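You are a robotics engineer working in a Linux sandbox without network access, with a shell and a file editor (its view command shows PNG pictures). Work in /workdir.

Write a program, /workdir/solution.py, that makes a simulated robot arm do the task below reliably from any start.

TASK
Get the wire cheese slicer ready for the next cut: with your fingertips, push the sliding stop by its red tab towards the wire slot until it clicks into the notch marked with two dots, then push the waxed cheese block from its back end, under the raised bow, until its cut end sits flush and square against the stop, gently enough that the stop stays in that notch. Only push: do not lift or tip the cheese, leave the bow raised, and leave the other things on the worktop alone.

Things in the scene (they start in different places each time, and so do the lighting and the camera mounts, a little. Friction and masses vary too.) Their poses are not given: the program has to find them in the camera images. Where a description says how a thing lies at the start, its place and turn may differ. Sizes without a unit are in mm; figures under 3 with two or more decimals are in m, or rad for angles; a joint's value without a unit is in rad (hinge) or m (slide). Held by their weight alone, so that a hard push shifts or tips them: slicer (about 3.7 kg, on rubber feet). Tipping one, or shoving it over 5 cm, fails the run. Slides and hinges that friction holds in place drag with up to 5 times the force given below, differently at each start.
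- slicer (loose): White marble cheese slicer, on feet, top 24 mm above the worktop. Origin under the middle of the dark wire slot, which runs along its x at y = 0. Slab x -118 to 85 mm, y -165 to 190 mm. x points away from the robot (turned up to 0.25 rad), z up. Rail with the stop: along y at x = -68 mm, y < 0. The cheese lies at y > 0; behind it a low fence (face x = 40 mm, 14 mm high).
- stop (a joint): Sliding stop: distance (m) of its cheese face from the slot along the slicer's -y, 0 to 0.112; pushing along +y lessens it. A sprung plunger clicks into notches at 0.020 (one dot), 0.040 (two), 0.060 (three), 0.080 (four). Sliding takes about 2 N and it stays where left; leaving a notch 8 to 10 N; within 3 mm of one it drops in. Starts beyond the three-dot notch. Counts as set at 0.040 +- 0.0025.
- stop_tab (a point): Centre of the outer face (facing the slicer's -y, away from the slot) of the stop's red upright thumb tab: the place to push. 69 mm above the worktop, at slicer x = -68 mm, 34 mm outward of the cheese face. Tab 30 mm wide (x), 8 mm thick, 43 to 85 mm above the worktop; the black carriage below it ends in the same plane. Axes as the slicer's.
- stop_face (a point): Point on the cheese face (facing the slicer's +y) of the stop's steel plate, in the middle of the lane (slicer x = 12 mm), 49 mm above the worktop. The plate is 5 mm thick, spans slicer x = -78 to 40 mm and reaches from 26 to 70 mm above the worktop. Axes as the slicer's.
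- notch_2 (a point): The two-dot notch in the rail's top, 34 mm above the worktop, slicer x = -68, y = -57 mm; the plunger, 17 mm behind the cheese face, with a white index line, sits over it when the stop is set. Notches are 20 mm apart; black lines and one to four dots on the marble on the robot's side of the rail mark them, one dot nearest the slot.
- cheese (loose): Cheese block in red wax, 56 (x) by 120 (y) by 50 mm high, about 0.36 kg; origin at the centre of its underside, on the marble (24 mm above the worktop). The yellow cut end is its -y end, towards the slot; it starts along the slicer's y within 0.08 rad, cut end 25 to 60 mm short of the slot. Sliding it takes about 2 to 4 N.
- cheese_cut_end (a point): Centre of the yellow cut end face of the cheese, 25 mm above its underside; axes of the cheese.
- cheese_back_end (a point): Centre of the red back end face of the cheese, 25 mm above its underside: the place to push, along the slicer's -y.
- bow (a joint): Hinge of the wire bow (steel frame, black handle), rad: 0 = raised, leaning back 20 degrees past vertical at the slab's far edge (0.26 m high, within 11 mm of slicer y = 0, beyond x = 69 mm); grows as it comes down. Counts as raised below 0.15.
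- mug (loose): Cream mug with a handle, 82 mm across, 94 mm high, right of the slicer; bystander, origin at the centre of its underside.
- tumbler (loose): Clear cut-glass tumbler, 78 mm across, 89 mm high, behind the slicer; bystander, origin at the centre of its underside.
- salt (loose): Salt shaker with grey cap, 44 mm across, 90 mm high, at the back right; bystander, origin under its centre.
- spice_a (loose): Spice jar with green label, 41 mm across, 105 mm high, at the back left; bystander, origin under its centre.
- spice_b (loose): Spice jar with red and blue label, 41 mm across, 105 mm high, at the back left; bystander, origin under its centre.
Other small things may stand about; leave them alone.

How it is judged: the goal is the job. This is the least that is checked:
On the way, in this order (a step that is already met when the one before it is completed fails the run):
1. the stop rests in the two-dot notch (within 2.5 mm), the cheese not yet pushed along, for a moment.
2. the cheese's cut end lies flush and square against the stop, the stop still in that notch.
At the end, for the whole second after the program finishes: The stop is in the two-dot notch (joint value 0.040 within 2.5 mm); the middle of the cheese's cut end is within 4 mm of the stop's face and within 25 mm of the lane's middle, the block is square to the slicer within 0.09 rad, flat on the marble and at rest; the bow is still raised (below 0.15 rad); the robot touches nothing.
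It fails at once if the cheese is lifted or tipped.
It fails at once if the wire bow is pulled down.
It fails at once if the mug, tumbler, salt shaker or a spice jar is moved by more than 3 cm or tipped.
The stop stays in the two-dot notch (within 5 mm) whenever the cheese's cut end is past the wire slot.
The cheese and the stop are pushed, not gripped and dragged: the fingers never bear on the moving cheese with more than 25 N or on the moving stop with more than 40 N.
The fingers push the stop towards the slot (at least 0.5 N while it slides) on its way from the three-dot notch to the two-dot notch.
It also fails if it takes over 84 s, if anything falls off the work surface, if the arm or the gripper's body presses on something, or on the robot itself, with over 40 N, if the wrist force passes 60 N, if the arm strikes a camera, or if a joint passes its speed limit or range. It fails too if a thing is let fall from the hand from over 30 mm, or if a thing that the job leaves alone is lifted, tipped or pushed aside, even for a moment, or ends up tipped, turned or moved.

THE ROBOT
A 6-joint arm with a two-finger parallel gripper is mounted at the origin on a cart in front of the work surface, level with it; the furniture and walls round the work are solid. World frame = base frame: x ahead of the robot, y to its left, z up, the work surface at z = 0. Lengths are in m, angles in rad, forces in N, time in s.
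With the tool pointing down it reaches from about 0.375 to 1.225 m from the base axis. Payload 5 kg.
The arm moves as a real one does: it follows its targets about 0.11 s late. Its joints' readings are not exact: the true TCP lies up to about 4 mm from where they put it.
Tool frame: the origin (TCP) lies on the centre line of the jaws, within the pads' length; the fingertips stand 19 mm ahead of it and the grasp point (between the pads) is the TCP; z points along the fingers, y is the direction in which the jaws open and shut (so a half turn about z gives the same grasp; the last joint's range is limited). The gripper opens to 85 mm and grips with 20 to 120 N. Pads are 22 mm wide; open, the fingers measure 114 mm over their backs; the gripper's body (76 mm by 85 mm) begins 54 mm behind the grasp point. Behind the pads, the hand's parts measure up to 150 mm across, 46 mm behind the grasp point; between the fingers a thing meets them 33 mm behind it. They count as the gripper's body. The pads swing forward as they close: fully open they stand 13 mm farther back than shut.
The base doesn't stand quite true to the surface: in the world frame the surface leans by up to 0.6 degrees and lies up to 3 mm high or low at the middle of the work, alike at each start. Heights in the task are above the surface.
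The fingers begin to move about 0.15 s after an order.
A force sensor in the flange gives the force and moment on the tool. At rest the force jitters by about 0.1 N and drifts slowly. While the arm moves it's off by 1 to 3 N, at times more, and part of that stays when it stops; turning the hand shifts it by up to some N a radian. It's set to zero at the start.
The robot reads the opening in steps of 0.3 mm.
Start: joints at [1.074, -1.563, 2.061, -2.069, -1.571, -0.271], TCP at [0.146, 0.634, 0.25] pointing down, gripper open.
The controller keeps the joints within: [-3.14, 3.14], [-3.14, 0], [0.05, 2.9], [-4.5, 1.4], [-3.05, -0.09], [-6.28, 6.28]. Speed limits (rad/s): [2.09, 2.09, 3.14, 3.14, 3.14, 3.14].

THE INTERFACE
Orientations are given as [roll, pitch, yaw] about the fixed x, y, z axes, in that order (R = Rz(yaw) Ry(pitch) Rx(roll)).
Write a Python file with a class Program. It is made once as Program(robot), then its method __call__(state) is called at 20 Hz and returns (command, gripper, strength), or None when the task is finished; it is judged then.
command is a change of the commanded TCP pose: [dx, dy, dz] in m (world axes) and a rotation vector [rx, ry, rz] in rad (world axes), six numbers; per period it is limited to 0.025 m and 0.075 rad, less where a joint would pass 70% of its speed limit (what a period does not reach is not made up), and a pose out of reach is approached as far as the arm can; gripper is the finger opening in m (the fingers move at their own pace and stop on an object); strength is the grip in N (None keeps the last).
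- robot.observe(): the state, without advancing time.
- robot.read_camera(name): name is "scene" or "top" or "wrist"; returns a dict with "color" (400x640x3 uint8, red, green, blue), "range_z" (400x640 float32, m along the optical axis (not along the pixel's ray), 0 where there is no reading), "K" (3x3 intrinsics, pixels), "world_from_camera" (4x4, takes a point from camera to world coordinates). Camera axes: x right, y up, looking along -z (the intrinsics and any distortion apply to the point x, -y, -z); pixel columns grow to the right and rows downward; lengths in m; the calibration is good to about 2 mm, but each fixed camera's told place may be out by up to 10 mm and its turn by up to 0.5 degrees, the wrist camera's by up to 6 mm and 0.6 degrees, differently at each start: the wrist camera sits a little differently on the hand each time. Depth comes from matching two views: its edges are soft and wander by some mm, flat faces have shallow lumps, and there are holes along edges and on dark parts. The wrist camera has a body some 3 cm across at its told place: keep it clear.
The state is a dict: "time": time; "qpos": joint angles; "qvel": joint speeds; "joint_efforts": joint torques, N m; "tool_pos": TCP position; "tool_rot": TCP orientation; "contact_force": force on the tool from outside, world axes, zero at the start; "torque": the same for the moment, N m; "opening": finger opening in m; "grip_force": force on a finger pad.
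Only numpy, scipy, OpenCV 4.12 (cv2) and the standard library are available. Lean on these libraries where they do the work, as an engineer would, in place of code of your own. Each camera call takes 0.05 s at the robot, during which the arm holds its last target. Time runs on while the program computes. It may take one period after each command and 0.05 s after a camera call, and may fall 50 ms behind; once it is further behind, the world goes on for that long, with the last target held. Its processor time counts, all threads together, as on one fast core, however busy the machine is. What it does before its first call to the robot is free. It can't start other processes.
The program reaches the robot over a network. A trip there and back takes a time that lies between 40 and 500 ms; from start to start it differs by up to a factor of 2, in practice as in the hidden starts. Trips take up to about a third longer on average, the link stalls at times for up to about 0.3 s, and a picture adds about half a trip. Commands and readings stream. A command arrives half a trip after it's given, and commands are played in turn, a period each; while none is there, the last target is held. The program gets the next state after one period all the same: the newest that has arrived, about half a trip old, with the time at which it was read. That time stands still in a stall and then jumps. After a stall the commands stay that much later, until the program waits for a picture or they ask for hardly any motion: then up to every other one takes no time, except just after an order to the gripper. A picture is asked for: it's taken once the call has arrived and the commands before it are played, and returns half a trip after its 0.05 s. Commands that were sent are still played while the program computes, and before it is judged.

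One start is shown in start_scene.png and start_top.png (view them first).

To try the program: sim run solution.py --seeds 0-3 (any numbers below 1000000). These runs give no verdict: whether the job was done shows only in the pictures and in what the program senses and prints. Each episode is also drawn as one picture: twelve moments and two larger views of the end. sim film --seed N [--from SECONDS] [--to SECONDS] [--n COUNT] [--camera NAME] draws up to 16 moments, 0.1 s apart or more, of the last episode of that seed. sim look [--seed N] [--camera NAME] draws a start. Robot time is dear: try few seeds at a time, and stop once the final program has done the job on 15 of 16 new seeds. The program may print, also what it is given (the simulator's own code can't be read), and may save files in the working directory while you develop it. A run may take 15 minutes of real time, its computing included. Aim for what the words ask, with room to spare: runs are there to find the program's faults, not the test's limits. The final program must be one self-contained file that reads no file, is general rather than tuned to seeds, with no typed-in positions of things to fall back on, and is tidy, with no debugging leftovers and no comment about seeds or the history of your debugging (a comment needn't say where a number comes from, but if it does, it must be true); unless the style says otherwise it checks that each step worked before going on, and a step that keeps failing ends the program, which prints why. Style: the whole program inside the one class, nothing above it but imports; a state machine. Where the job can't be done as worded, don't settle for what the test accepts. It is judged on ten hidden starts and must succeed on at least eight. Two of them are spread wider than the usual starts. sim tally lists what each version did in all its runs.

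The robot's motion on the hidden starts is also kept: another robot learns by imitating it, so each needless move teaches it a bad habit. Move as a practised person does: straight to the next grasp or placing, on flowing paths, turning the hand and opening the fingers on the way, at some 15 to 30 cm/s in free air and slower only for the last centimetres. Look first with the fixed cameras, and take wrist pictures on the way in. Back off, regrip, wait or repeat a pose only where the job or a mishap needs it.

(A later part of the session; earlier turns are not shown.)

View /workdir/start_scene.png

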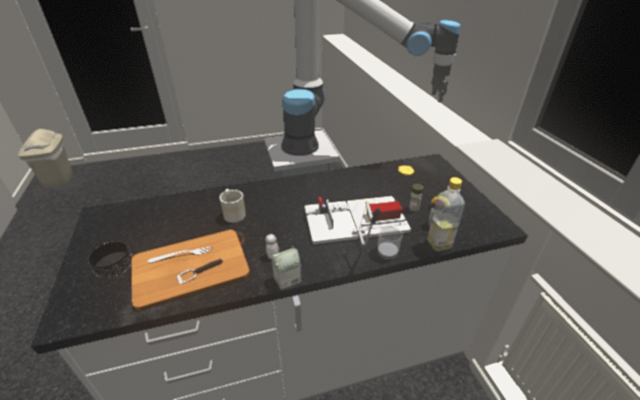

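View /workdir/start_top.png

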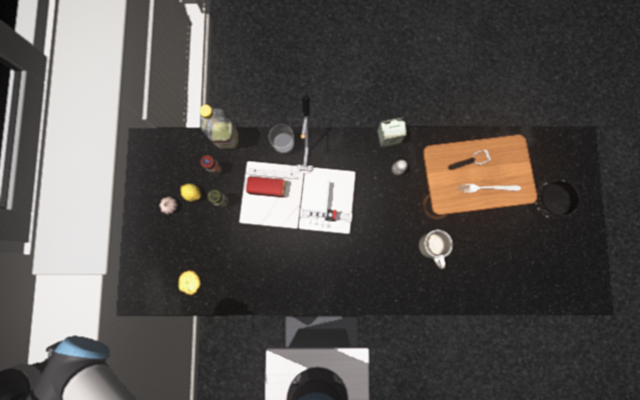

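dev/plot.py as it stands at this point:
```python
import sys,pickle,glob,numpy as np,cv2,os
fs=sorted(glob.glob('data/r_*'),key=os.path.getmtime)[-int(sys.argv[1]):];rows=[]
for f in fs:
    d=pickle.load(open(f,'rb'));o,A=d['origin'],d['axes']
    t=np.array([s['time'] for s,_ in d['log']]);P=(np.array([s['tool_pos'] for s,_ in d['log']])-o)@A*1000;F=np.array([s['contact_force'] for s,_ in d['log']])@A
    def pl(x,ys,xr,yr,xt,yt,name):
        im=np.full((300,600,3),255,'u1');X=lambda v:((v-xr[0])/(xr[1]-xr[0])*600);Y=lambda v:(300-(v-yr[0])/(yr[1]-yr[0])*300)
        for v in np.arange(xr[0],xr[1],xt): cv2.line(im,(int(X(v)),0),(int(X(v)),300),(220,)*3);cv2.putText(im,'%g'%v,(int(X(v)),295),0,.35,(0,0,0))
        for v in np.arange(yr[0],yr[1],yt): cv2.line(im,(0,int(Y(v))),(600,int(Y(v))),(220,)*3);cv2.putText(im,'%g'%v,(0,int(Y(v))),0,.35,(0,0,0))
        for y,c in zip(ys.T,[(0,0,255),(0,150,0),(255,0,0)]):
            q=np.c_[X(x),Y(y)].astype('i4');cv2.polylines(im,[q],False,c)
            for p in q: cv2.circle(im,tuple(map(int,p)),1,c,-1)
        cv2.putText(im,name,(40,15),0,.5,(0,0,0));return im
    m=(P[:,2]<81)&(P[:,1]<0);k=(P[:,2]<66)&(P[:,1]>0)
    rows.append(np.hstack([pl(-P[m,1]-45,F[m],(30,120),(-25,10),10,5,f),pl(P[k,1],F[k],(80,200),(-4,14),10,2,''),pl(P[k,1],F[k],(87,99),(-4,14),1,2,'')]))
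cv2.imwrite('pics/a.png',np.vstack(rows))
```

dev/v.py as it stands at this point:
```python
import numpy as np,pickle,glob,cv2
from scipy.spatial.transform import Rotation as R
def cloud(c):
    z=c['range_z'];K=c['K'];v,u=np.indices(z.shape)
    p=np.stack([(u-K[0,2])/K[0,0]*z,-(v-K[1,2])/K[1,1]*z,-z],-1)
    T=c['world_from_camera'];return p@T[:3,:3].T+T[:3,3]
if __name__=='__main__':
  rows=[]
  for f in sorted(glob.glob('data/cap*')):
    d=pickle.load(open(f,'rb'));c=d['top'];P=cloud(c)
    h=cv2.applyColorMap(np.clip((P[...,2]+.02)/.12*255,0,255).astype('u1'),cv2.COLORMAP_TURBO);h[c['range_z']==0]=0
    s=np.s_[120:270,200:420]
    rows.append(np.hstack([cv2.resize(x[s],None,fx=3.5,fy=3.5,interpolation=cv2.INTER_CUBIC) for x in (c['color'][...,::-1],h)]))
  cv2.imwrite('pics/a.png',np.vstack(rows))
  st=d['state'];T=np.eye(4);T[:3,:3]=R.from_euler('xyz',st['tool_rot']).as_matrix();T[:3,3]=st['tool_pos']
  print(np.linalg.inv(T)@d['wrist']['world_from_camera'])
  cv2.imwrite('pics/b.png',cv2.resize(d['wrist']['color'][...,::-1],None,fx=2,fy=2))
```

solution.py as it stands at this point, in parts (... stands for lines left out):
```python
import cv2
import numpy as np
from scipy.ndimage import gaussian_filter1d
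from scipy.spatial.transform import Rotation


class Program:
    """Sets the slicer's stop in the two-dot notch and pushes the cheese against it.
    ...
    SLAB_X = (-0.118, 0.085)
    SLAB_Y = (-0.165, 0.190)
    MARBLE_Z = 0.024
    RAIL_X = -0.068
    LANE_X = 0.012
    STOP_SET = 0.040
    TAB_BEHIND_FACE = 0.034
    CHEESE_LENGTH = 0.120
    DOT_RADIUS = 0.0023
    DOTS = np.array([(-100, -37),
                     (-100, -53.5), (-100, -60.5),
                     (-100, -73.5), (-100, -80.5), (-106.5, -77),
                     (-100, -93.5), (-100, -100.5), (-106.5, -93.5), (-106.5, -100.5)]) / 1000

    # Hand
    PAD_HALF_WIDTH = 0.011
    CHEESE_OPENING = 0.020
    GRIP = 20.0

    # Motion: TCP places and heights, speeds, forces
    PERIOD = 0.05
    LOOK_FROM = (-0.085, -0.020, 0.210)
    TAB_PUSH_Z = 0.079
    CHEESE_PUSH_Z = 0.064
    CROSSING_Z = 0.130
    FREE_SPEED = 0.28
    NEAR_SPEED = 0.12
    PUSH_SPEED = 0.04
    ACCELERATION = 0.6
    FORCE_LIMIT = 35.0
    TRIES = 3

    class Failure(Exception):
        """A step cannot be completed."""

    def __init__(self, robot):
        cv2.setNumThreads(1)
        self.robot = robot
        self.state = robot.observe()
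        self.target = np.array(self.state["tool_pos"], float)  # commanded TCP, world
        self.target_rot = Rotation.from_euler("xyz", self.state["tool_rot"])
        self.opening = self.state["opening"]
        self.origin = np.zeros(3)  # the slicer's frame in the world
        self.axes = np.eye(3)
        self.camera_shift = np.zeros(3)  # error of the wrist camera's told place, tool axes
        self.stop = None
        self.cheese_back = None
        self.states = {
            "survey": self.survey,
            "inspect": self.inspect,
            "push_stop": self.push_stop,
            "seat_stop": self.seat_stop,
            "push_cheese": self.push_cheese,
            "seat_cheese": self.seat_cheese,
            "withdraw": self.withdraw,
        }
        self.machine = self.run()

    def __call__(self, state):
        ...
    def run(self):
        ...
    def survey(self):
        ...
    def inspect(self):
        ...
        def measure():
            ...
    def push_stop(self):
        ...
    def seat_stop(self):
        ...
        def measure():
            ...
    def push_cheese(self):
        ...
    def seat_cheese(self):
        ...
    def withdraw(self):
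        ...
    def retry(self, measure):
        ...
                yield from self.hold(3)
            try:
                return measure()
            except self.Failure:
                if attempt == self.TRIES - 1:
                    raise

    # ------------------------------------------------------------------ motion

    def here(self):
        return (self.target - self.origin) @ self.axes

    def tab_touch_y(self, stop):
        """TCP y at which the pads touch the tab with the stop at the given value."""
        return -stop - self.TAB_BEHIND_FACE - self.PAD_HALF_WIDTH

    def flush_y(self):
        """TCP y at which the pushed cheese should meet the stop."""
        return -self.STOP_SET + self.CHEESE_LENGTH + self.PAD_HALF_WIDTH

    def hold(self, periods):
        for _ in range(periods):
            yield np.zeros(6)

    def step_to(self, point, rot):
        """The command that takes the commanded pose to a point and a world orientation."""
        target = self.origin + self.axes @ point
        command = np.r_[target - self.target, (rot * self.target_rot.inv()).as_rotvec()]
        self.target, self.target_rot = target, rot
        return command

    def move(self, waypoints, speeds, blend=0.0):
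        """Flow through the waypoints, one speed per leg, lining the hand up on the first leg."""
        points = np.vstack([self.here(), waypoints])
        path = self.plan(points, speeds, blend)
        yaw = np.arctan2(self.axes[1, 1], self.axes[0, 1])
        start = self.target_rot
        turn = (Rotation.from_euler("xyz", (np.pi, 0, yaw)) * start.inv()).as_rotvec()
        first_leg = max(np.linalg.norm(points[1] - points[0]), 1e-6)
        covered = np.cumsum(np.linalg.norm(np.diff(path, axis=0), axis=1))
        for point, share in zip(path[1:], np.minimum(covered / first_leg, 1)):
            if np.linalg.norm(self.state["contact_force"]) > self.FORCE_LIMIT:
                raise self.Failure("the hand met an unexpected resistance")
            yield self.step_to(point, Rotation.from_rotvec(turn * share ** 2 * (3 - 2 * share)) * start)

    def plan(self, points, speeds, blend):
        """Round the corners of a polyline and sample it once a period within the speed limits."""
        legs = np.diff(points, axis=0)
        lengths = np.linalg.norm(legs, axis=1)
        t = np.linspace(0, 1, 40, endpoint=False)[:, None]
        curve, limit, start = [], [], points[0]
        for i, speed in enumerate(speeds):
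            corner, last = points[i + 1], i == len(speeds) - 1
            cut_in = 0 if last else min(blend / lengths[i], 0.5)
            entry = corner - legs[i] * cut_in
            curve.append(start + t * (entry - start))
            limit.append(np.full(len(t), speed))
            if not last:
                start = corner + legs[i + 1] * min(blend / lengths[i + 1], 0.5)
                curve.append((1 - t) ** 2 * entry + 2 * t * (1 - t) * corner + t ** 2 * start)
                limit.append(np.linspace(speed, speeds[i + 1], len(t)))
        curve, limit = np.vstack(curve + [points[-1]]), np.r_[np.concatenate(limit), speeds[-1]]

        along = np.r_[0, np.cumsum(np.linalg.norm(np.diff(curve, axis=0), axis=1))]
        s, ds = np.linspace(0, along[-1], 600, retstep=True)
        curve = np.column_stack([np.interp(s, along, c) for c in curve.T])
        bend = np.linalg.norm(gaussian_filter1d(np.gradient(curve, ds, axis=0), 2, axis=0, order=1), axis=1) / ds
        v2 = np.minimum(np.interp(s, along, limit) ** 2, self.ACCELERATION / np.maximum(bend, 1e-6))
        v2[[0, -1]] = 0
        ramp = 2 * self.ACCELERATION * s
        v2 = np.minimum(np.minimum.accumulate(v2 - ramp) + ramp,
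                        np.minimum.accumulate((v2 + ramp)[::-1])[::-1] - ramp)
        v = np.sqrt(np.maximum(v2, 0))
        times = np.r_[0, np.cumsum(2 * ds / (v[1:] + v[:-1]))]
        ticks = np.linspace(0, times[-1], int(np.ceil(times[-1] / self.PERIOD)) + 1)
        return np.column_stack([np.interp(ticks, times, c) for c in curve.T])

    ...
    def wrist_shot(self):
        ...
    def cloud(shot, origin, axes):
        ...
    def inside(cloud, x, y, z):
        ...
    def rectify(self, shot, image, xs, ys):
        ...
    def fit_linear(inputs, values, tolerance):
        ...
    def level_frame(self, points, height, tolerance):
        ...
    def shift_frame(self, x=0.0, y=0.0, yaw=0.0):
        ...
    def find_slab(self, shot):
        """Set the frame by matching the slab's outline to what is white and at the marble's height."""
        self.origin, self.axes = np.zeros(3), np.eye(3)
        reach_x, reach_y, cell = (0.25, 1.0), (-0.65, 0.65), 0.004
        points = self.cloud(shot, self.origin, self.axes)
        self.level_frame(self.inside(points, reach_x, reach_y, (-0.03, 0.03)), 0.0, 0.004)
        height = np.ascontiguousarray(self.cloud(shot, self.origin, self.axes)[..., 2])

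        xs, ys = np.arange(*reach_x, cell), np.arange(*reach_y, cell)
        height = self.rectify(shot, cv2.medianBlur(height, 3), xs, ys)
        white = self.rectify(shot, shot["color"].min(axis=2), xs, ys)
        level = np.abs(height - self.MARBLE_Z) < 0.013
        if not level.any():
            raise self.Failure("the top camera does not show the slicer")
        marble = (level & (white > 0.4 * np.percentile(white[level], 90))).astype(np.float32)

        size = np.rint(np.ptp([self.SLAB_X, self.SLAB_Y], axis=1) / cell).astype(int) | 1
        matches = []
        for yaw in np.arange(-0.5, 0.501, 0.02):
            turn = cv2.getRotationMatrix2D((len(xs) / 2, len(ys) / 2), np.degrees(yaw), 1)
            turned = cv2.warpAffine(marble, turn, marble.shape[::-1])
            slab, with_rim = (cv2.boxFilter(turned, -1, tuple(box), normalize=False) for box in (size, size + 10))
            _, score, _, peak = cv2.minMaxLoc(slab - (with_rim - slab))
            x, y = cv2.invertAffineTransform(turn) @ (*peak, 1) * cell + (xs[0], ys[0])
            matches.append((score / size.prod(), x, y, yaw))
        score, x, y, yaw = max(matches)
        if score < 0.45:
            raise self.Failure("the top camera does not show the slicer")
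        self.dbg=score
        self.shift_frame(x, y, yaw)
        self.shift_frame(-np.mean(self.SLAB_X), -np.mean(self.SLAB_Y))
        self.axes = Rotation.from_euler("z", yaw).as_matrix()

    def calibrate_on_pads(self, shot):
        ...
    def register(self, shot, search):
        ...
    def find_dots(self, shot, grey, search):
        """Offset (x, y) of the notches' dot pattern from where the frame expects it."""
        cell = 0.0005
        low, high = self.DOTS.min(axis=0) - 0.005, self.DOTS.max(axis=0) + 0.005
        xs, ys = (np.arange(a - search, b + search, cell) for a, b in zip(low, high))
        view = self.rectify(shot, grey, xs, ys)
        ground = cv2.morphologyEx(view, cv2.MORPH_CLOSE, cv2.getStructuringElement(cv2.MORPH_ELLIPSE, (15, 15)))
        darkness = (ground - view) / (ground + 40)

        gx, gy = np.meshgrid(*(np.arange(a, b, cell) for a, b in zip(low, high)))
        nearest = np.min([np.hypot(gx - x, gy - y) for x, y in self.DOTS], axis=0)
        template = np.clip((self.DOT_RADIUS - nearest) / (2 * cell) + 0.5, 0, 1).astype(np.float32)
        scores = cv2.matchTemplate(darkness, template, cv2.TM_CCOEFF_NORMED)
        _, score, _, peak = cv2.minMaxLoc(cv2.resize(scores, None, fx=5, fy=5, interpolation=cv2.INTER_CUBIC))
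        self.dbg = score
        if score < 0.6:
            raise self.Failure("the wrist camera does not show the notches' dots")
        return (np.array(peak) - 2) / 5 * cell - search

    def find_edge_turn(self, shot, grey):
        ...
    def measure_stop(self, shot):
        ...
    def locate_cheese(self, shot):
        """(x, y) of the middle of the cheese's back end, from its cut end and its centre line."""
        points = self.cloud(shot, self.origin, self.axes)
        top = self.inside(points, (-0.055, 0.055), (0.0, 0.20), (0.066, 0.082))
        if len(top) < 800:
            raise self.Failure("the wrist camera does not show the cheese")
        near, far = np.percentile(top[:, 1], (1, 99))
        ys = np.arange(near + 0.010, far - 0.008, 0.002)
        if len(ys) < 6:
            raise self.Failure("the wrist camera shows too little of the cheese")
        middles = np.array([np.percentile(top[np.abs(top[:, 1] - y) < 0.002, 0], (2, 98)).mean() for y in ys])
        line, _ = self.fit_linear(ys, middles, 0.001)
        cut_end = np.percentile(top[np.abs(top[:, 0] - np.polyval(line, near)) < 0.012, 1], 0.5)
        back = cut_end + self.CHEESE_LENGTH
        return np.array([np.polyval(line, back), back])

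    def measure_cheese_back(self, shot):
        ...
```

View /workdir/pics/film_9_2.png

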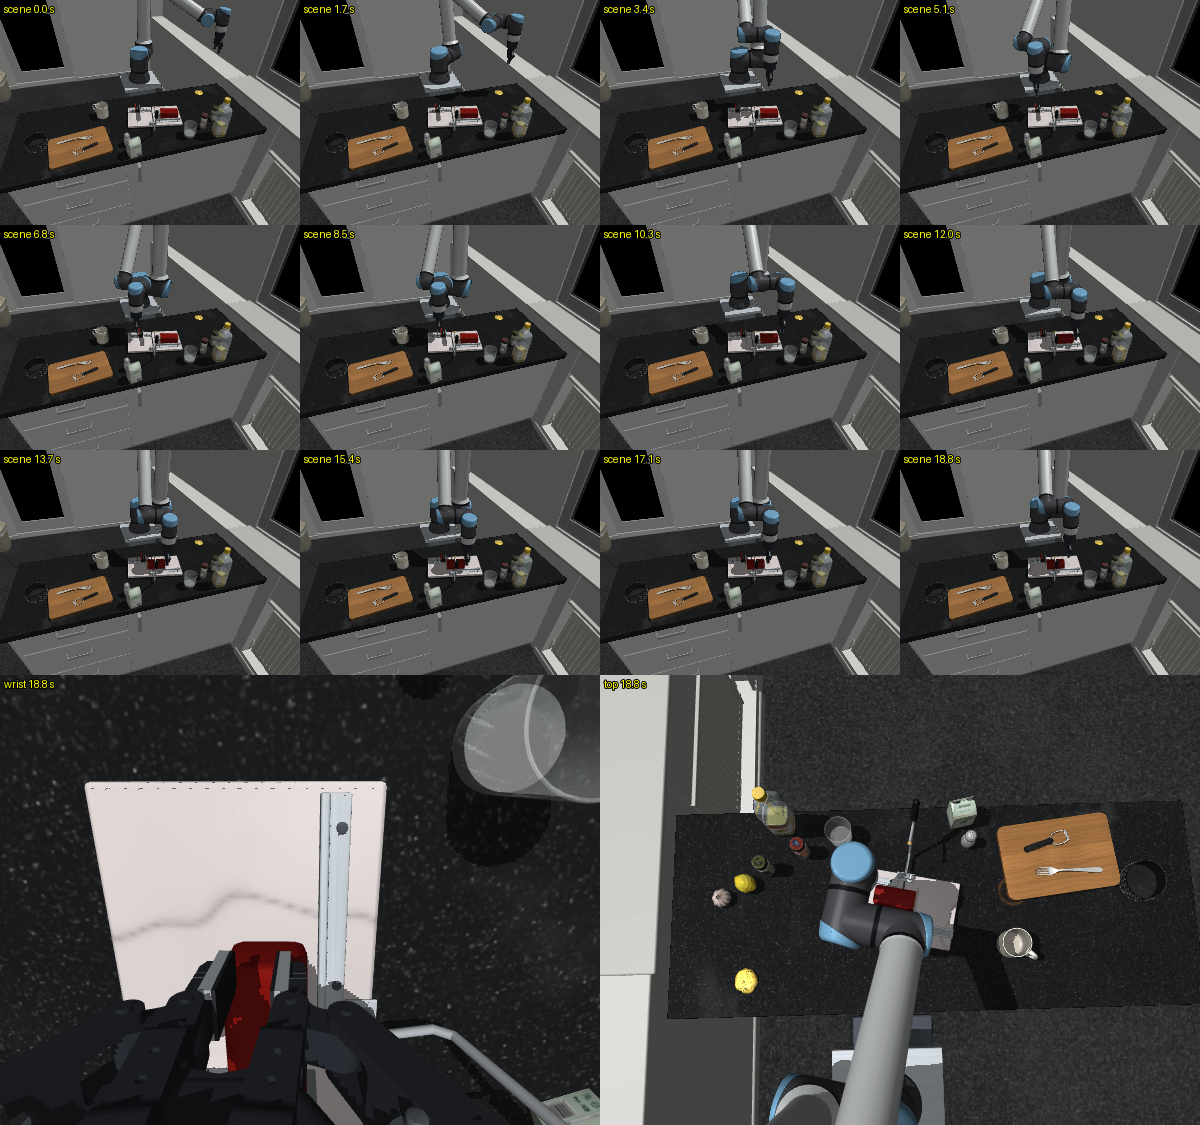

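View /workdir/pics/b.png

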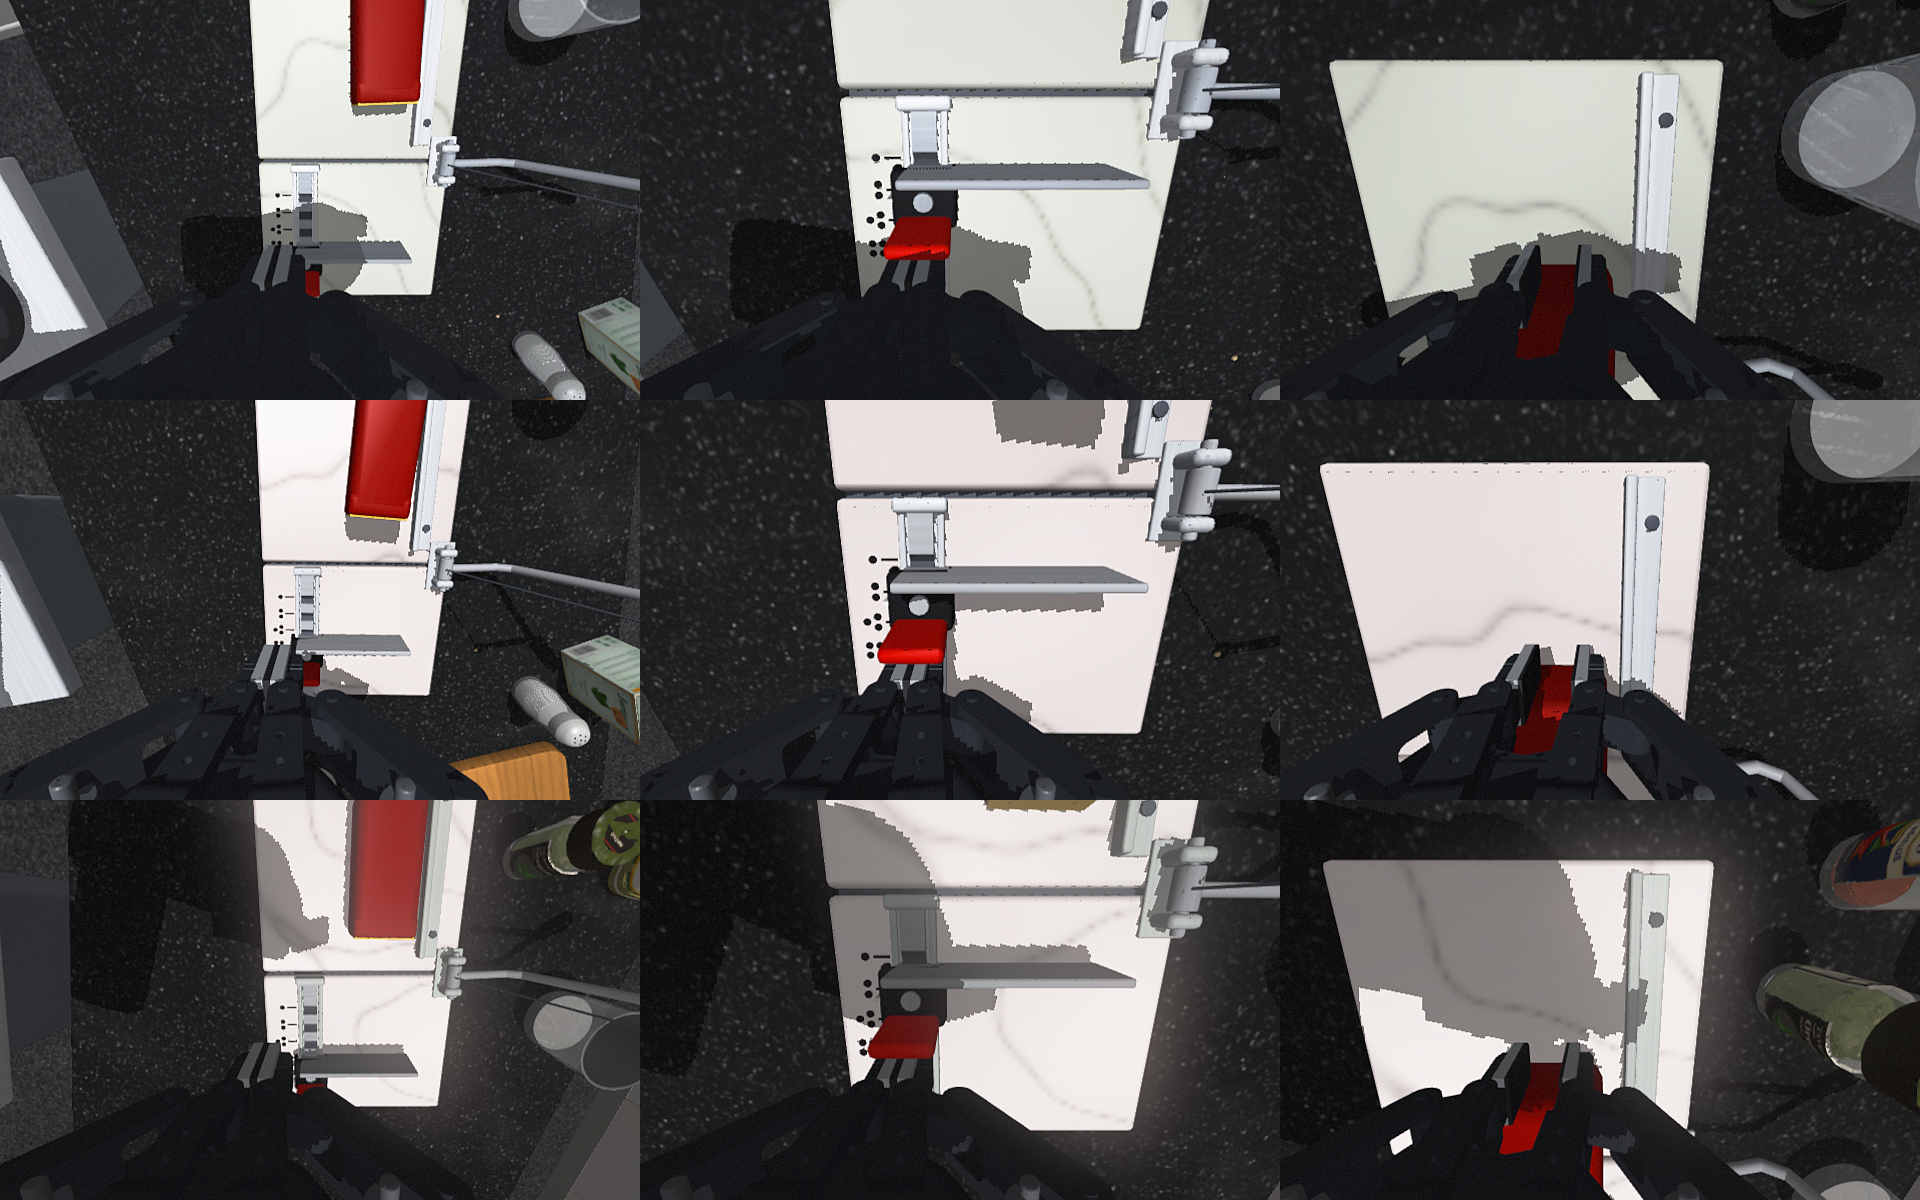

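```bash
cd /workdir; python3 - <<'E'
s=open('solution.py').read()
def rep(a,b,new):
    global s
    i=s.index(a);j=s.index(b,i);s=s[:i]+new+s[j:]
s=s.replace("import cv2\n","from collections import deque\n\nimport cv2\n",1)
rep('    # Motion: TCP','    class Failure','''    # Motion
    PERIOD = 0.05
    LOOK_FROM = (-0.078, -0.035, 0.220)
    TAB_PUSH_Z = 0.079
    CHEESE_PUSH_Z = 0.064
    CROSSING_Z = 0.130
    SWING_RADIUS = 0.50  # keeps the way in clear of the arm's inner reach
    FREE_SPEED = 0.28
    NEAR_SPEED = 0.14
    CHEESE_SPEED = 0.055
    STOP_SPEED = 0.04
    CREEP_SPEED = 0.002
    CREEP_LEAD = 0.0006  # furthest the creep's command may run ahead of the readings
    ACCELERATION = 0.6

    # Checks
    CONTACT_RISE = 2.0  # N over the sliding force: the cheese has met the stop
    FORCE_LIMIT = 35.0
    TRIES = 3

''')
rep('        self.stop = None','    # ------------------------------------------------------------------ motion','''        self.forces = deque(maxlen=15)  # the latest force readings, world
        self.stop = None
        self.cheese_back = None
        self.states = {
            "survey": self.survey,
            "inspect": self.inspect,
            "push_stop": self.push_stop,
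            "check_stop": self.check_stop,
            "push_cheese": self.push_cheese,
            "seat_cheese": self.seat_cheese,
            "withdraw": self.withdraw,
        }
        self.machine = self.run()

    def __call__(self, state):
        self.state = state
        self.forces.append(np.array(state["contact_force"]))
        command = next(self.machine, None)
        return None if command is None else (command, self.opening, self.GRIP)

    def run(self):
        name = "survey"
        while name != "done":
            try:
                name = yield from self.states[name]()
            except self.Failure as reason:
                print(f"Gave up in state '{name}': {reason}")
                name = "withdraw" if self.here()[2] < self.CROSSING_Z else "done"

    # ------------------------------------------------------------------ states

    def survey(self):
        """Find the slicer roughly with the top camera."""
        yield from self.observe(lambda: self.find_slab(self.robot.read_camera("top")), settle=0)
        return "inspect"

    def inspect(self):
        """Swing in over the rail, shutting the fingers, and measure slicer, stop and cheese."""
        self.opening = 0.0
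        via = (self.target + self.origin + self.axes @ self.LOOK_FROM) / 2
        via[:2] *= max(1.0, self.SWING_RADIUS / np.linalg.norm(via[:2]))
        yield from self.move([self.local(via), self.LOOK_FROM], [self.FREE_SPEED] * 2, blend=0.25)

        def measure():
            shot = self.wrist_shot()
            self.calibrate_on_pads(shot)
            self.register(shot, search=0.035)
            return self.measure_stop(shot), self.locate_cheese(shot)

        self.stop, self.cheese_back = yield from self.observe(measure)
        return "push_stop"

    def push_stop(self):
        """Drop in behind the tab and push the stop along until it drops into the two-dot notch."""
        x, z = self.RAIL_X, self.TAB_PUSH_Z
        touch = self.tab_touch_y(self.stop)
        yield from self.move(
            [(x, touch - 0.018, self.CROSSING_Z + 0.015), (x, touch - 0.018, z), (x, touch - 0.004, z),
             (x, self.tab_touch_y(self.STOP_SET + 0.0003), z)],
            [self.FREE_SPEED, self.NEAR_SPEED, self.STOP_SPEED, self.STOP_SPEED], blend=0.04)
        return "check_stop"

    def check_stop(self):
        """With the pads still at the tab, see that the stop is in its notch; push on if it is short."""
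        def measure():
            shot = self.wrist_shot()
            self.register(shot, search=0.012)
            return self.measure_stop(shot)

        for nudges in range(self.TRIES + 1):
            self.stop = yield from self.observe(measure)
            short = self.stop - self.STOP_SET
            if short < -0.0025:
                raise self.Failure(f"the stop is {-short * 1000:.1f} mm past the two-dot notch")
            if short < 0.001:
                print(f"Stop set, {self.stop * 1000:.1f} mm from the slot.")
                return "push_cheese"
            if nudges < self.TRIES:
                yield from self.move([self.here() + (0, short, 0)], [self.STOP_SPEED / 2])
        raise self.Failure("the stop does not go into the two-dot notch")

    def push_cheese(self):
        """Cross over to the cheese's back end and push it to just short of the stop.

        The pads stand apart, so that they square the block as it slides.
        """
        self.opening = self.CHEESE_OPENING
        x0, y0, z0 = self.here()
        x, z = self.cheese_back[0], self.CHEESE_PUSH_Z
        touch = self.cheese_back[1] + self.PAD_HALF_WIDTH
        yield from self.move(
            [(x0, y0 - 0.008, z0 + 0.004), (x0, y0 - 0.008, self.CROSSING_Z),
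             (x, touch + 0.016, self.CROSSING_Z), (x, touch + 0.016, z), (x, touch + 0.004, z),
             (x, self.flush_y() + 0.003, z)],
            [self.NEAR_SPEED, self.FREE_SPEED, self.FREE_SPEED, self.NEAR_SPEED,
             self.CHEESE_SPEED, self.CHEESE_SPEED], blend=0.03)
        return "seat_cheese"

    def seat_cheese(self):
        """Creep on until the stop is felt, then see that the cheese lies where it should."""
        for _ in range(self.TRIES):
            force = yield from self.creep_to_contact(self.flush_y() - 0.002)
            back, turn = yield from self.observe(lambda: self.measure_cheese_back(self.wrist_shot()), settle=0)
            gap = back - self.CHEESE_LENGTH + self.STOP_SET
            if gap < -0.0025:
                raise self.Failure("the cheese has pushed the stop out of its notch")
            if gap < 0.003 and abs(turn) < 0.08:
                print(f"Cheese against the stop: felt {force:.1f} N more, cut end "
                      f"{(self.STOP_SET - gap) * 1000:.1f} mm past the slot, {turn:+.3f} rad from square.")
                return "withdraw"
        raise self.Failure("the cheese does not come to lie flush and square against the stop")

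    def withdraw(self):
        """Back off from what was pushed and rise clear."""
        x, y, z = self.here()
        y += np.copysign(0.012, y)
        yield from self.move([(x, y, z + 0.004), (x, y, self.CROSSING_Z + 0.005)],
                             [self.NEAR_SPEED, self.FREE_SPEED], blend=0.02, guarded=False)
        return "done"

    def observe(self, measure, settle=3):
        """Give the arm some periods to catch up and take a measurement, again if it fails."""
        for attempt in range(self.TRIES):
            for _ in range(settle):
                yield np.zeros(6)
            try:
                return measure()
            except self.Failure:
                if attempt == self.TRIES - 1:
                    raise

''')
rep('    def here(self)','    def tab_touch_y','''    def local(self, world_point):
        return (world_point - self.origin) @ self.axes

    def here(self):
        """The commanded TCP."""
        return self.local(self.target)

''')
rep('    def hold(self','    def step_to','')
s=s.replace("speeds, blend=0.0):","speeds, blend=0.0, guarded=True):").replace("            if np.linalg.norm(self.state[","            if guarded and np.linalg.norm(self.state[")
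s=s.replace('''    def plan(self''','''    def creep_to_contact(self, last_y):
        """Creep along -y until the force rises, and return the rise.

        The command waits for the readings, so a slow link cannot build up force.
        """
        sliding = np.median(self.forces, axis=0)
        deadline = self.state["time"] + 8.0
        while self.state["time"] < deadline:
            rise = (self.forces[-1] - sliding) @ self.axes[:, 1]
            if rise > self.CONTACT_RISE:
                return rise
            point, read_y = self.here(), self.local(self.state["tool_pos"])[1]
            if read_y < last_y + self.CREEP_LEAD / 2:
                break
            room = point[1] - max(read_y - self.CREEP_LEAD, last_y)
            point[1] -= np.clip(room, 0, self.CREEP_SPEED * self.PERIOD)
            yield self.step_to(point, self.target_rot)
        raise self.Failure("the cheese was not felt to meet the stop")

    def plan(self''')
s=s.replace("        self.dbg=score\n","").replace("        self.dbg = score\n","")
s=s.replace("cut_end = np.percentile(top[np.abs(top[:, 0] - np.polyval(line, near)) < 0.012, 1], 0.5)","cut_end = np.percentile(top[np.abs(top[:, 0] - np.polyval(line, top[:, 1])) < 0.012, 1], 0.5)")
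open('solution.py','w').write(s)
E
cat > dev/wrap2.txt <<'E'
    def find_dots(s,*a):
        r=super().find_dots(*a); print('  dots',(r*1000).round(1)); return r
    def locate_cheese(s,*a):
        r=super().locate_cheese(*a); print('  cheese',(r*1000).round(1),'shift',(s.camera_shift*1000).round(1)); return r
    def measure_stop(s,*a):
        r=super().measure_stop(*a); print('  stop',round(r*1000,1),(s.here()*1000).round(1)); return r
    def withdraw(s):
        yield from super().withdraw()
        yield from s.move([(-.07,.0,.16)],[.25])
        def m():
            sh=s.wrist_shot();s.register(sh,.012);P=s.cloud(sh,s.origin,s.axes)
            f=s.inside(P,(-.054,-.04),(-.06,-.02),(.036,.06))[:,1]
            top=s.inside(P,(-.04,.05),(-.03,.07),(.066,.082));ys=np.arange(-.025,.06,.004)
            l=np.polyfit(ys,[np.percentile(top[abs(top[:,1]-y)<.002,0],(2,98)).mean() for y in ys],1)
            print('  FINAL stop',len(f),np.median(f).round(4),'cheese line',l.round(4))
        yield from s.observe(m)
        return 'done'
E
cat solution.py dev/wrap.txt dev/wrap2.txt > dev/t.py; sim run dev/t.py --seeds 3-6; python3 dev/plot.py 4
cat > dev/sh.py <<'E'
import pickle,glob,cv2,os,sys,numpy as np
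rows=[]
for f in sorted(glob.glob('data/r_*'),key=os.path.getmtime)[-int(sys.argv[1]):]:
    d=pickle.load(open(f,'rb'));sh=d['shots']
    rows.append(np.hstack([sh[i][1]['color'][...,::-1] for i in (0,1,-1)]))
cv2.imwrite('pics/b.png',np.vstack(rows))
E
python3 dev/sh.py 4
```

View /workdir/pics/a.png

View /workdir/pics/b.png

```text
seed 3: ran (17.13 s, 0.12 s of it while the program computed)
  peaks (forces smoothed over 0.04 s; joint_speed as a share of its limit): {'wrist_N': 11.56, 'joint_speed': 0.31}
  printed:
      dots [-0.3 15.6]
      dots [ 1.8 -2.3]
      stop 97.9 [-78.1 -49.  223.3]
      cheese [ -2.8 160.9] shift [ 0.  -0.9  0. ]
      dots [ 1.3 -0.6]
      dots [0.1 0. ]
      stop 39.8 [-69.4 -84.7  79.2]
    Stop set, 39.8 mm from the slot.
    Cheese against the stop: felt 2.1 N more, cut end 39.8 mm past the slot, -0.006 rad from square.
      dots [-1.4  0.3]
      dots [-0.1  0. ]
      FINAL stop 163 -0.0398 cheese line [-0.0007 -0.0035]
    tag 556_418
seed 4: ran (17.68 s, 0.11 s of it while the program computed)
  peaks (forces smoothed over 0.04 s; joint_speed as a share of its limit): {'wrist_N': 13.09, 'joint_speed': 0.3}
  printed:
      dots [7.2 2.9]
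      dots [-0.9  1.3]
      stop 104.2 [-84.7 -37.1 216.6]
      cheese [  0.6 159.8] shift [-0.5 -0.4  0. ]
      dots [ 1.1 -0.1]
      dots [0.  0.1]
      stop 41.6 [-69.  -85.3  78.5]
      dots [0. 0.]
      dots [0. 0.]
      stop 39.6 [-69.1 -83.7  78.5]
    Stop set, 39.6 mm from the slot.
    Cheese against the stop: felt 3.2 N more, cut end 40.2 mm past the slot, +0.002 rad from square.
      dots [-0.9 -0.6]
      dots [-0.1  0.1]
      FINAL stop 83 -0.039 cheese line [-0.0032  0.002 ]
    tag 579_425
seed 5: ran (15.68 s, 0.21 s of it while the program computed)
  peaks (forces smoothed over 0.04 s; joint_speed as a share of its limit): {'wrist_N': 9.52, 'joint_speed': 0.31}
  printed:
      dots [-3.3  6.9]
      dots [ 1.2 -1.6]
      stop 68.3 [-74.2 -39.7 218.4]
      cheese [ -1.6 159.6] shift [-3.5 -1.9  0. ]
      dots [ 1.2 -0.2]
      dots [-0.1  0.1]
      stop 40.8 [-69.3 -85.3  78.3]
    Stop set, 40.8 mm from the slot.
    Cheese against the stop: felt 2.6 N more, cut end 39.8 mm past the slot, +0.016 rad from square.
      dots [-1.4 -0.3]
      dots [ 0.  -0.2]
      FINAL stop 60 -0.0393 cheese line [ 0.005  -0.0029]
    tag 533_595
seed 6: ran (17.71 s, 0.07 s of it while the program computed)
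  peaks (forces smoothed over 0.04 s; joint_speed as a share of its limit): {'wrist_N': 12.48, 'joint_speed': 0.3}
  printed:
      dots [-2.8  8.3]
      dots [ 0.3 -0.3]
      stop 95.5 [-75.2 -42.5 216.5]
      cheese [  2.7 168. ] shift [ 0.2 -2.2  0. ]
      dots [ 1.7 -0.1]
      dots [-0.1  0.1]
      stop 41.4 [-69.7 -85.3  79.1]
      dots [-0.1 -0.1]
      dots [0.1 0.1]
      stop 39.9 [-69.7 -83.9  79.1]
    Stop set, 39.9 mm from the slot.
    Cheese against the stop: felt 2.2 N more, cut end 40.2 mm past the slot, +0.004 rad from square.
      dots [-1.3 -0.3]
      dots [-0.1 -0.2]
      FINAL stop 165 -0.0395 cheese line [0.0006 0.0024]
    tag 565_588
seed 3 drawn, picture: /workdir/pics/film_13_3.png
seed 4 drawn, picture: /workdir/pics/film_13_4.png
seed 5 drawn, picture: /workdir/pics/film_13_5.png
seed 6 drawn, picture: /workdir/pics/film_13_6.png
4 run
```

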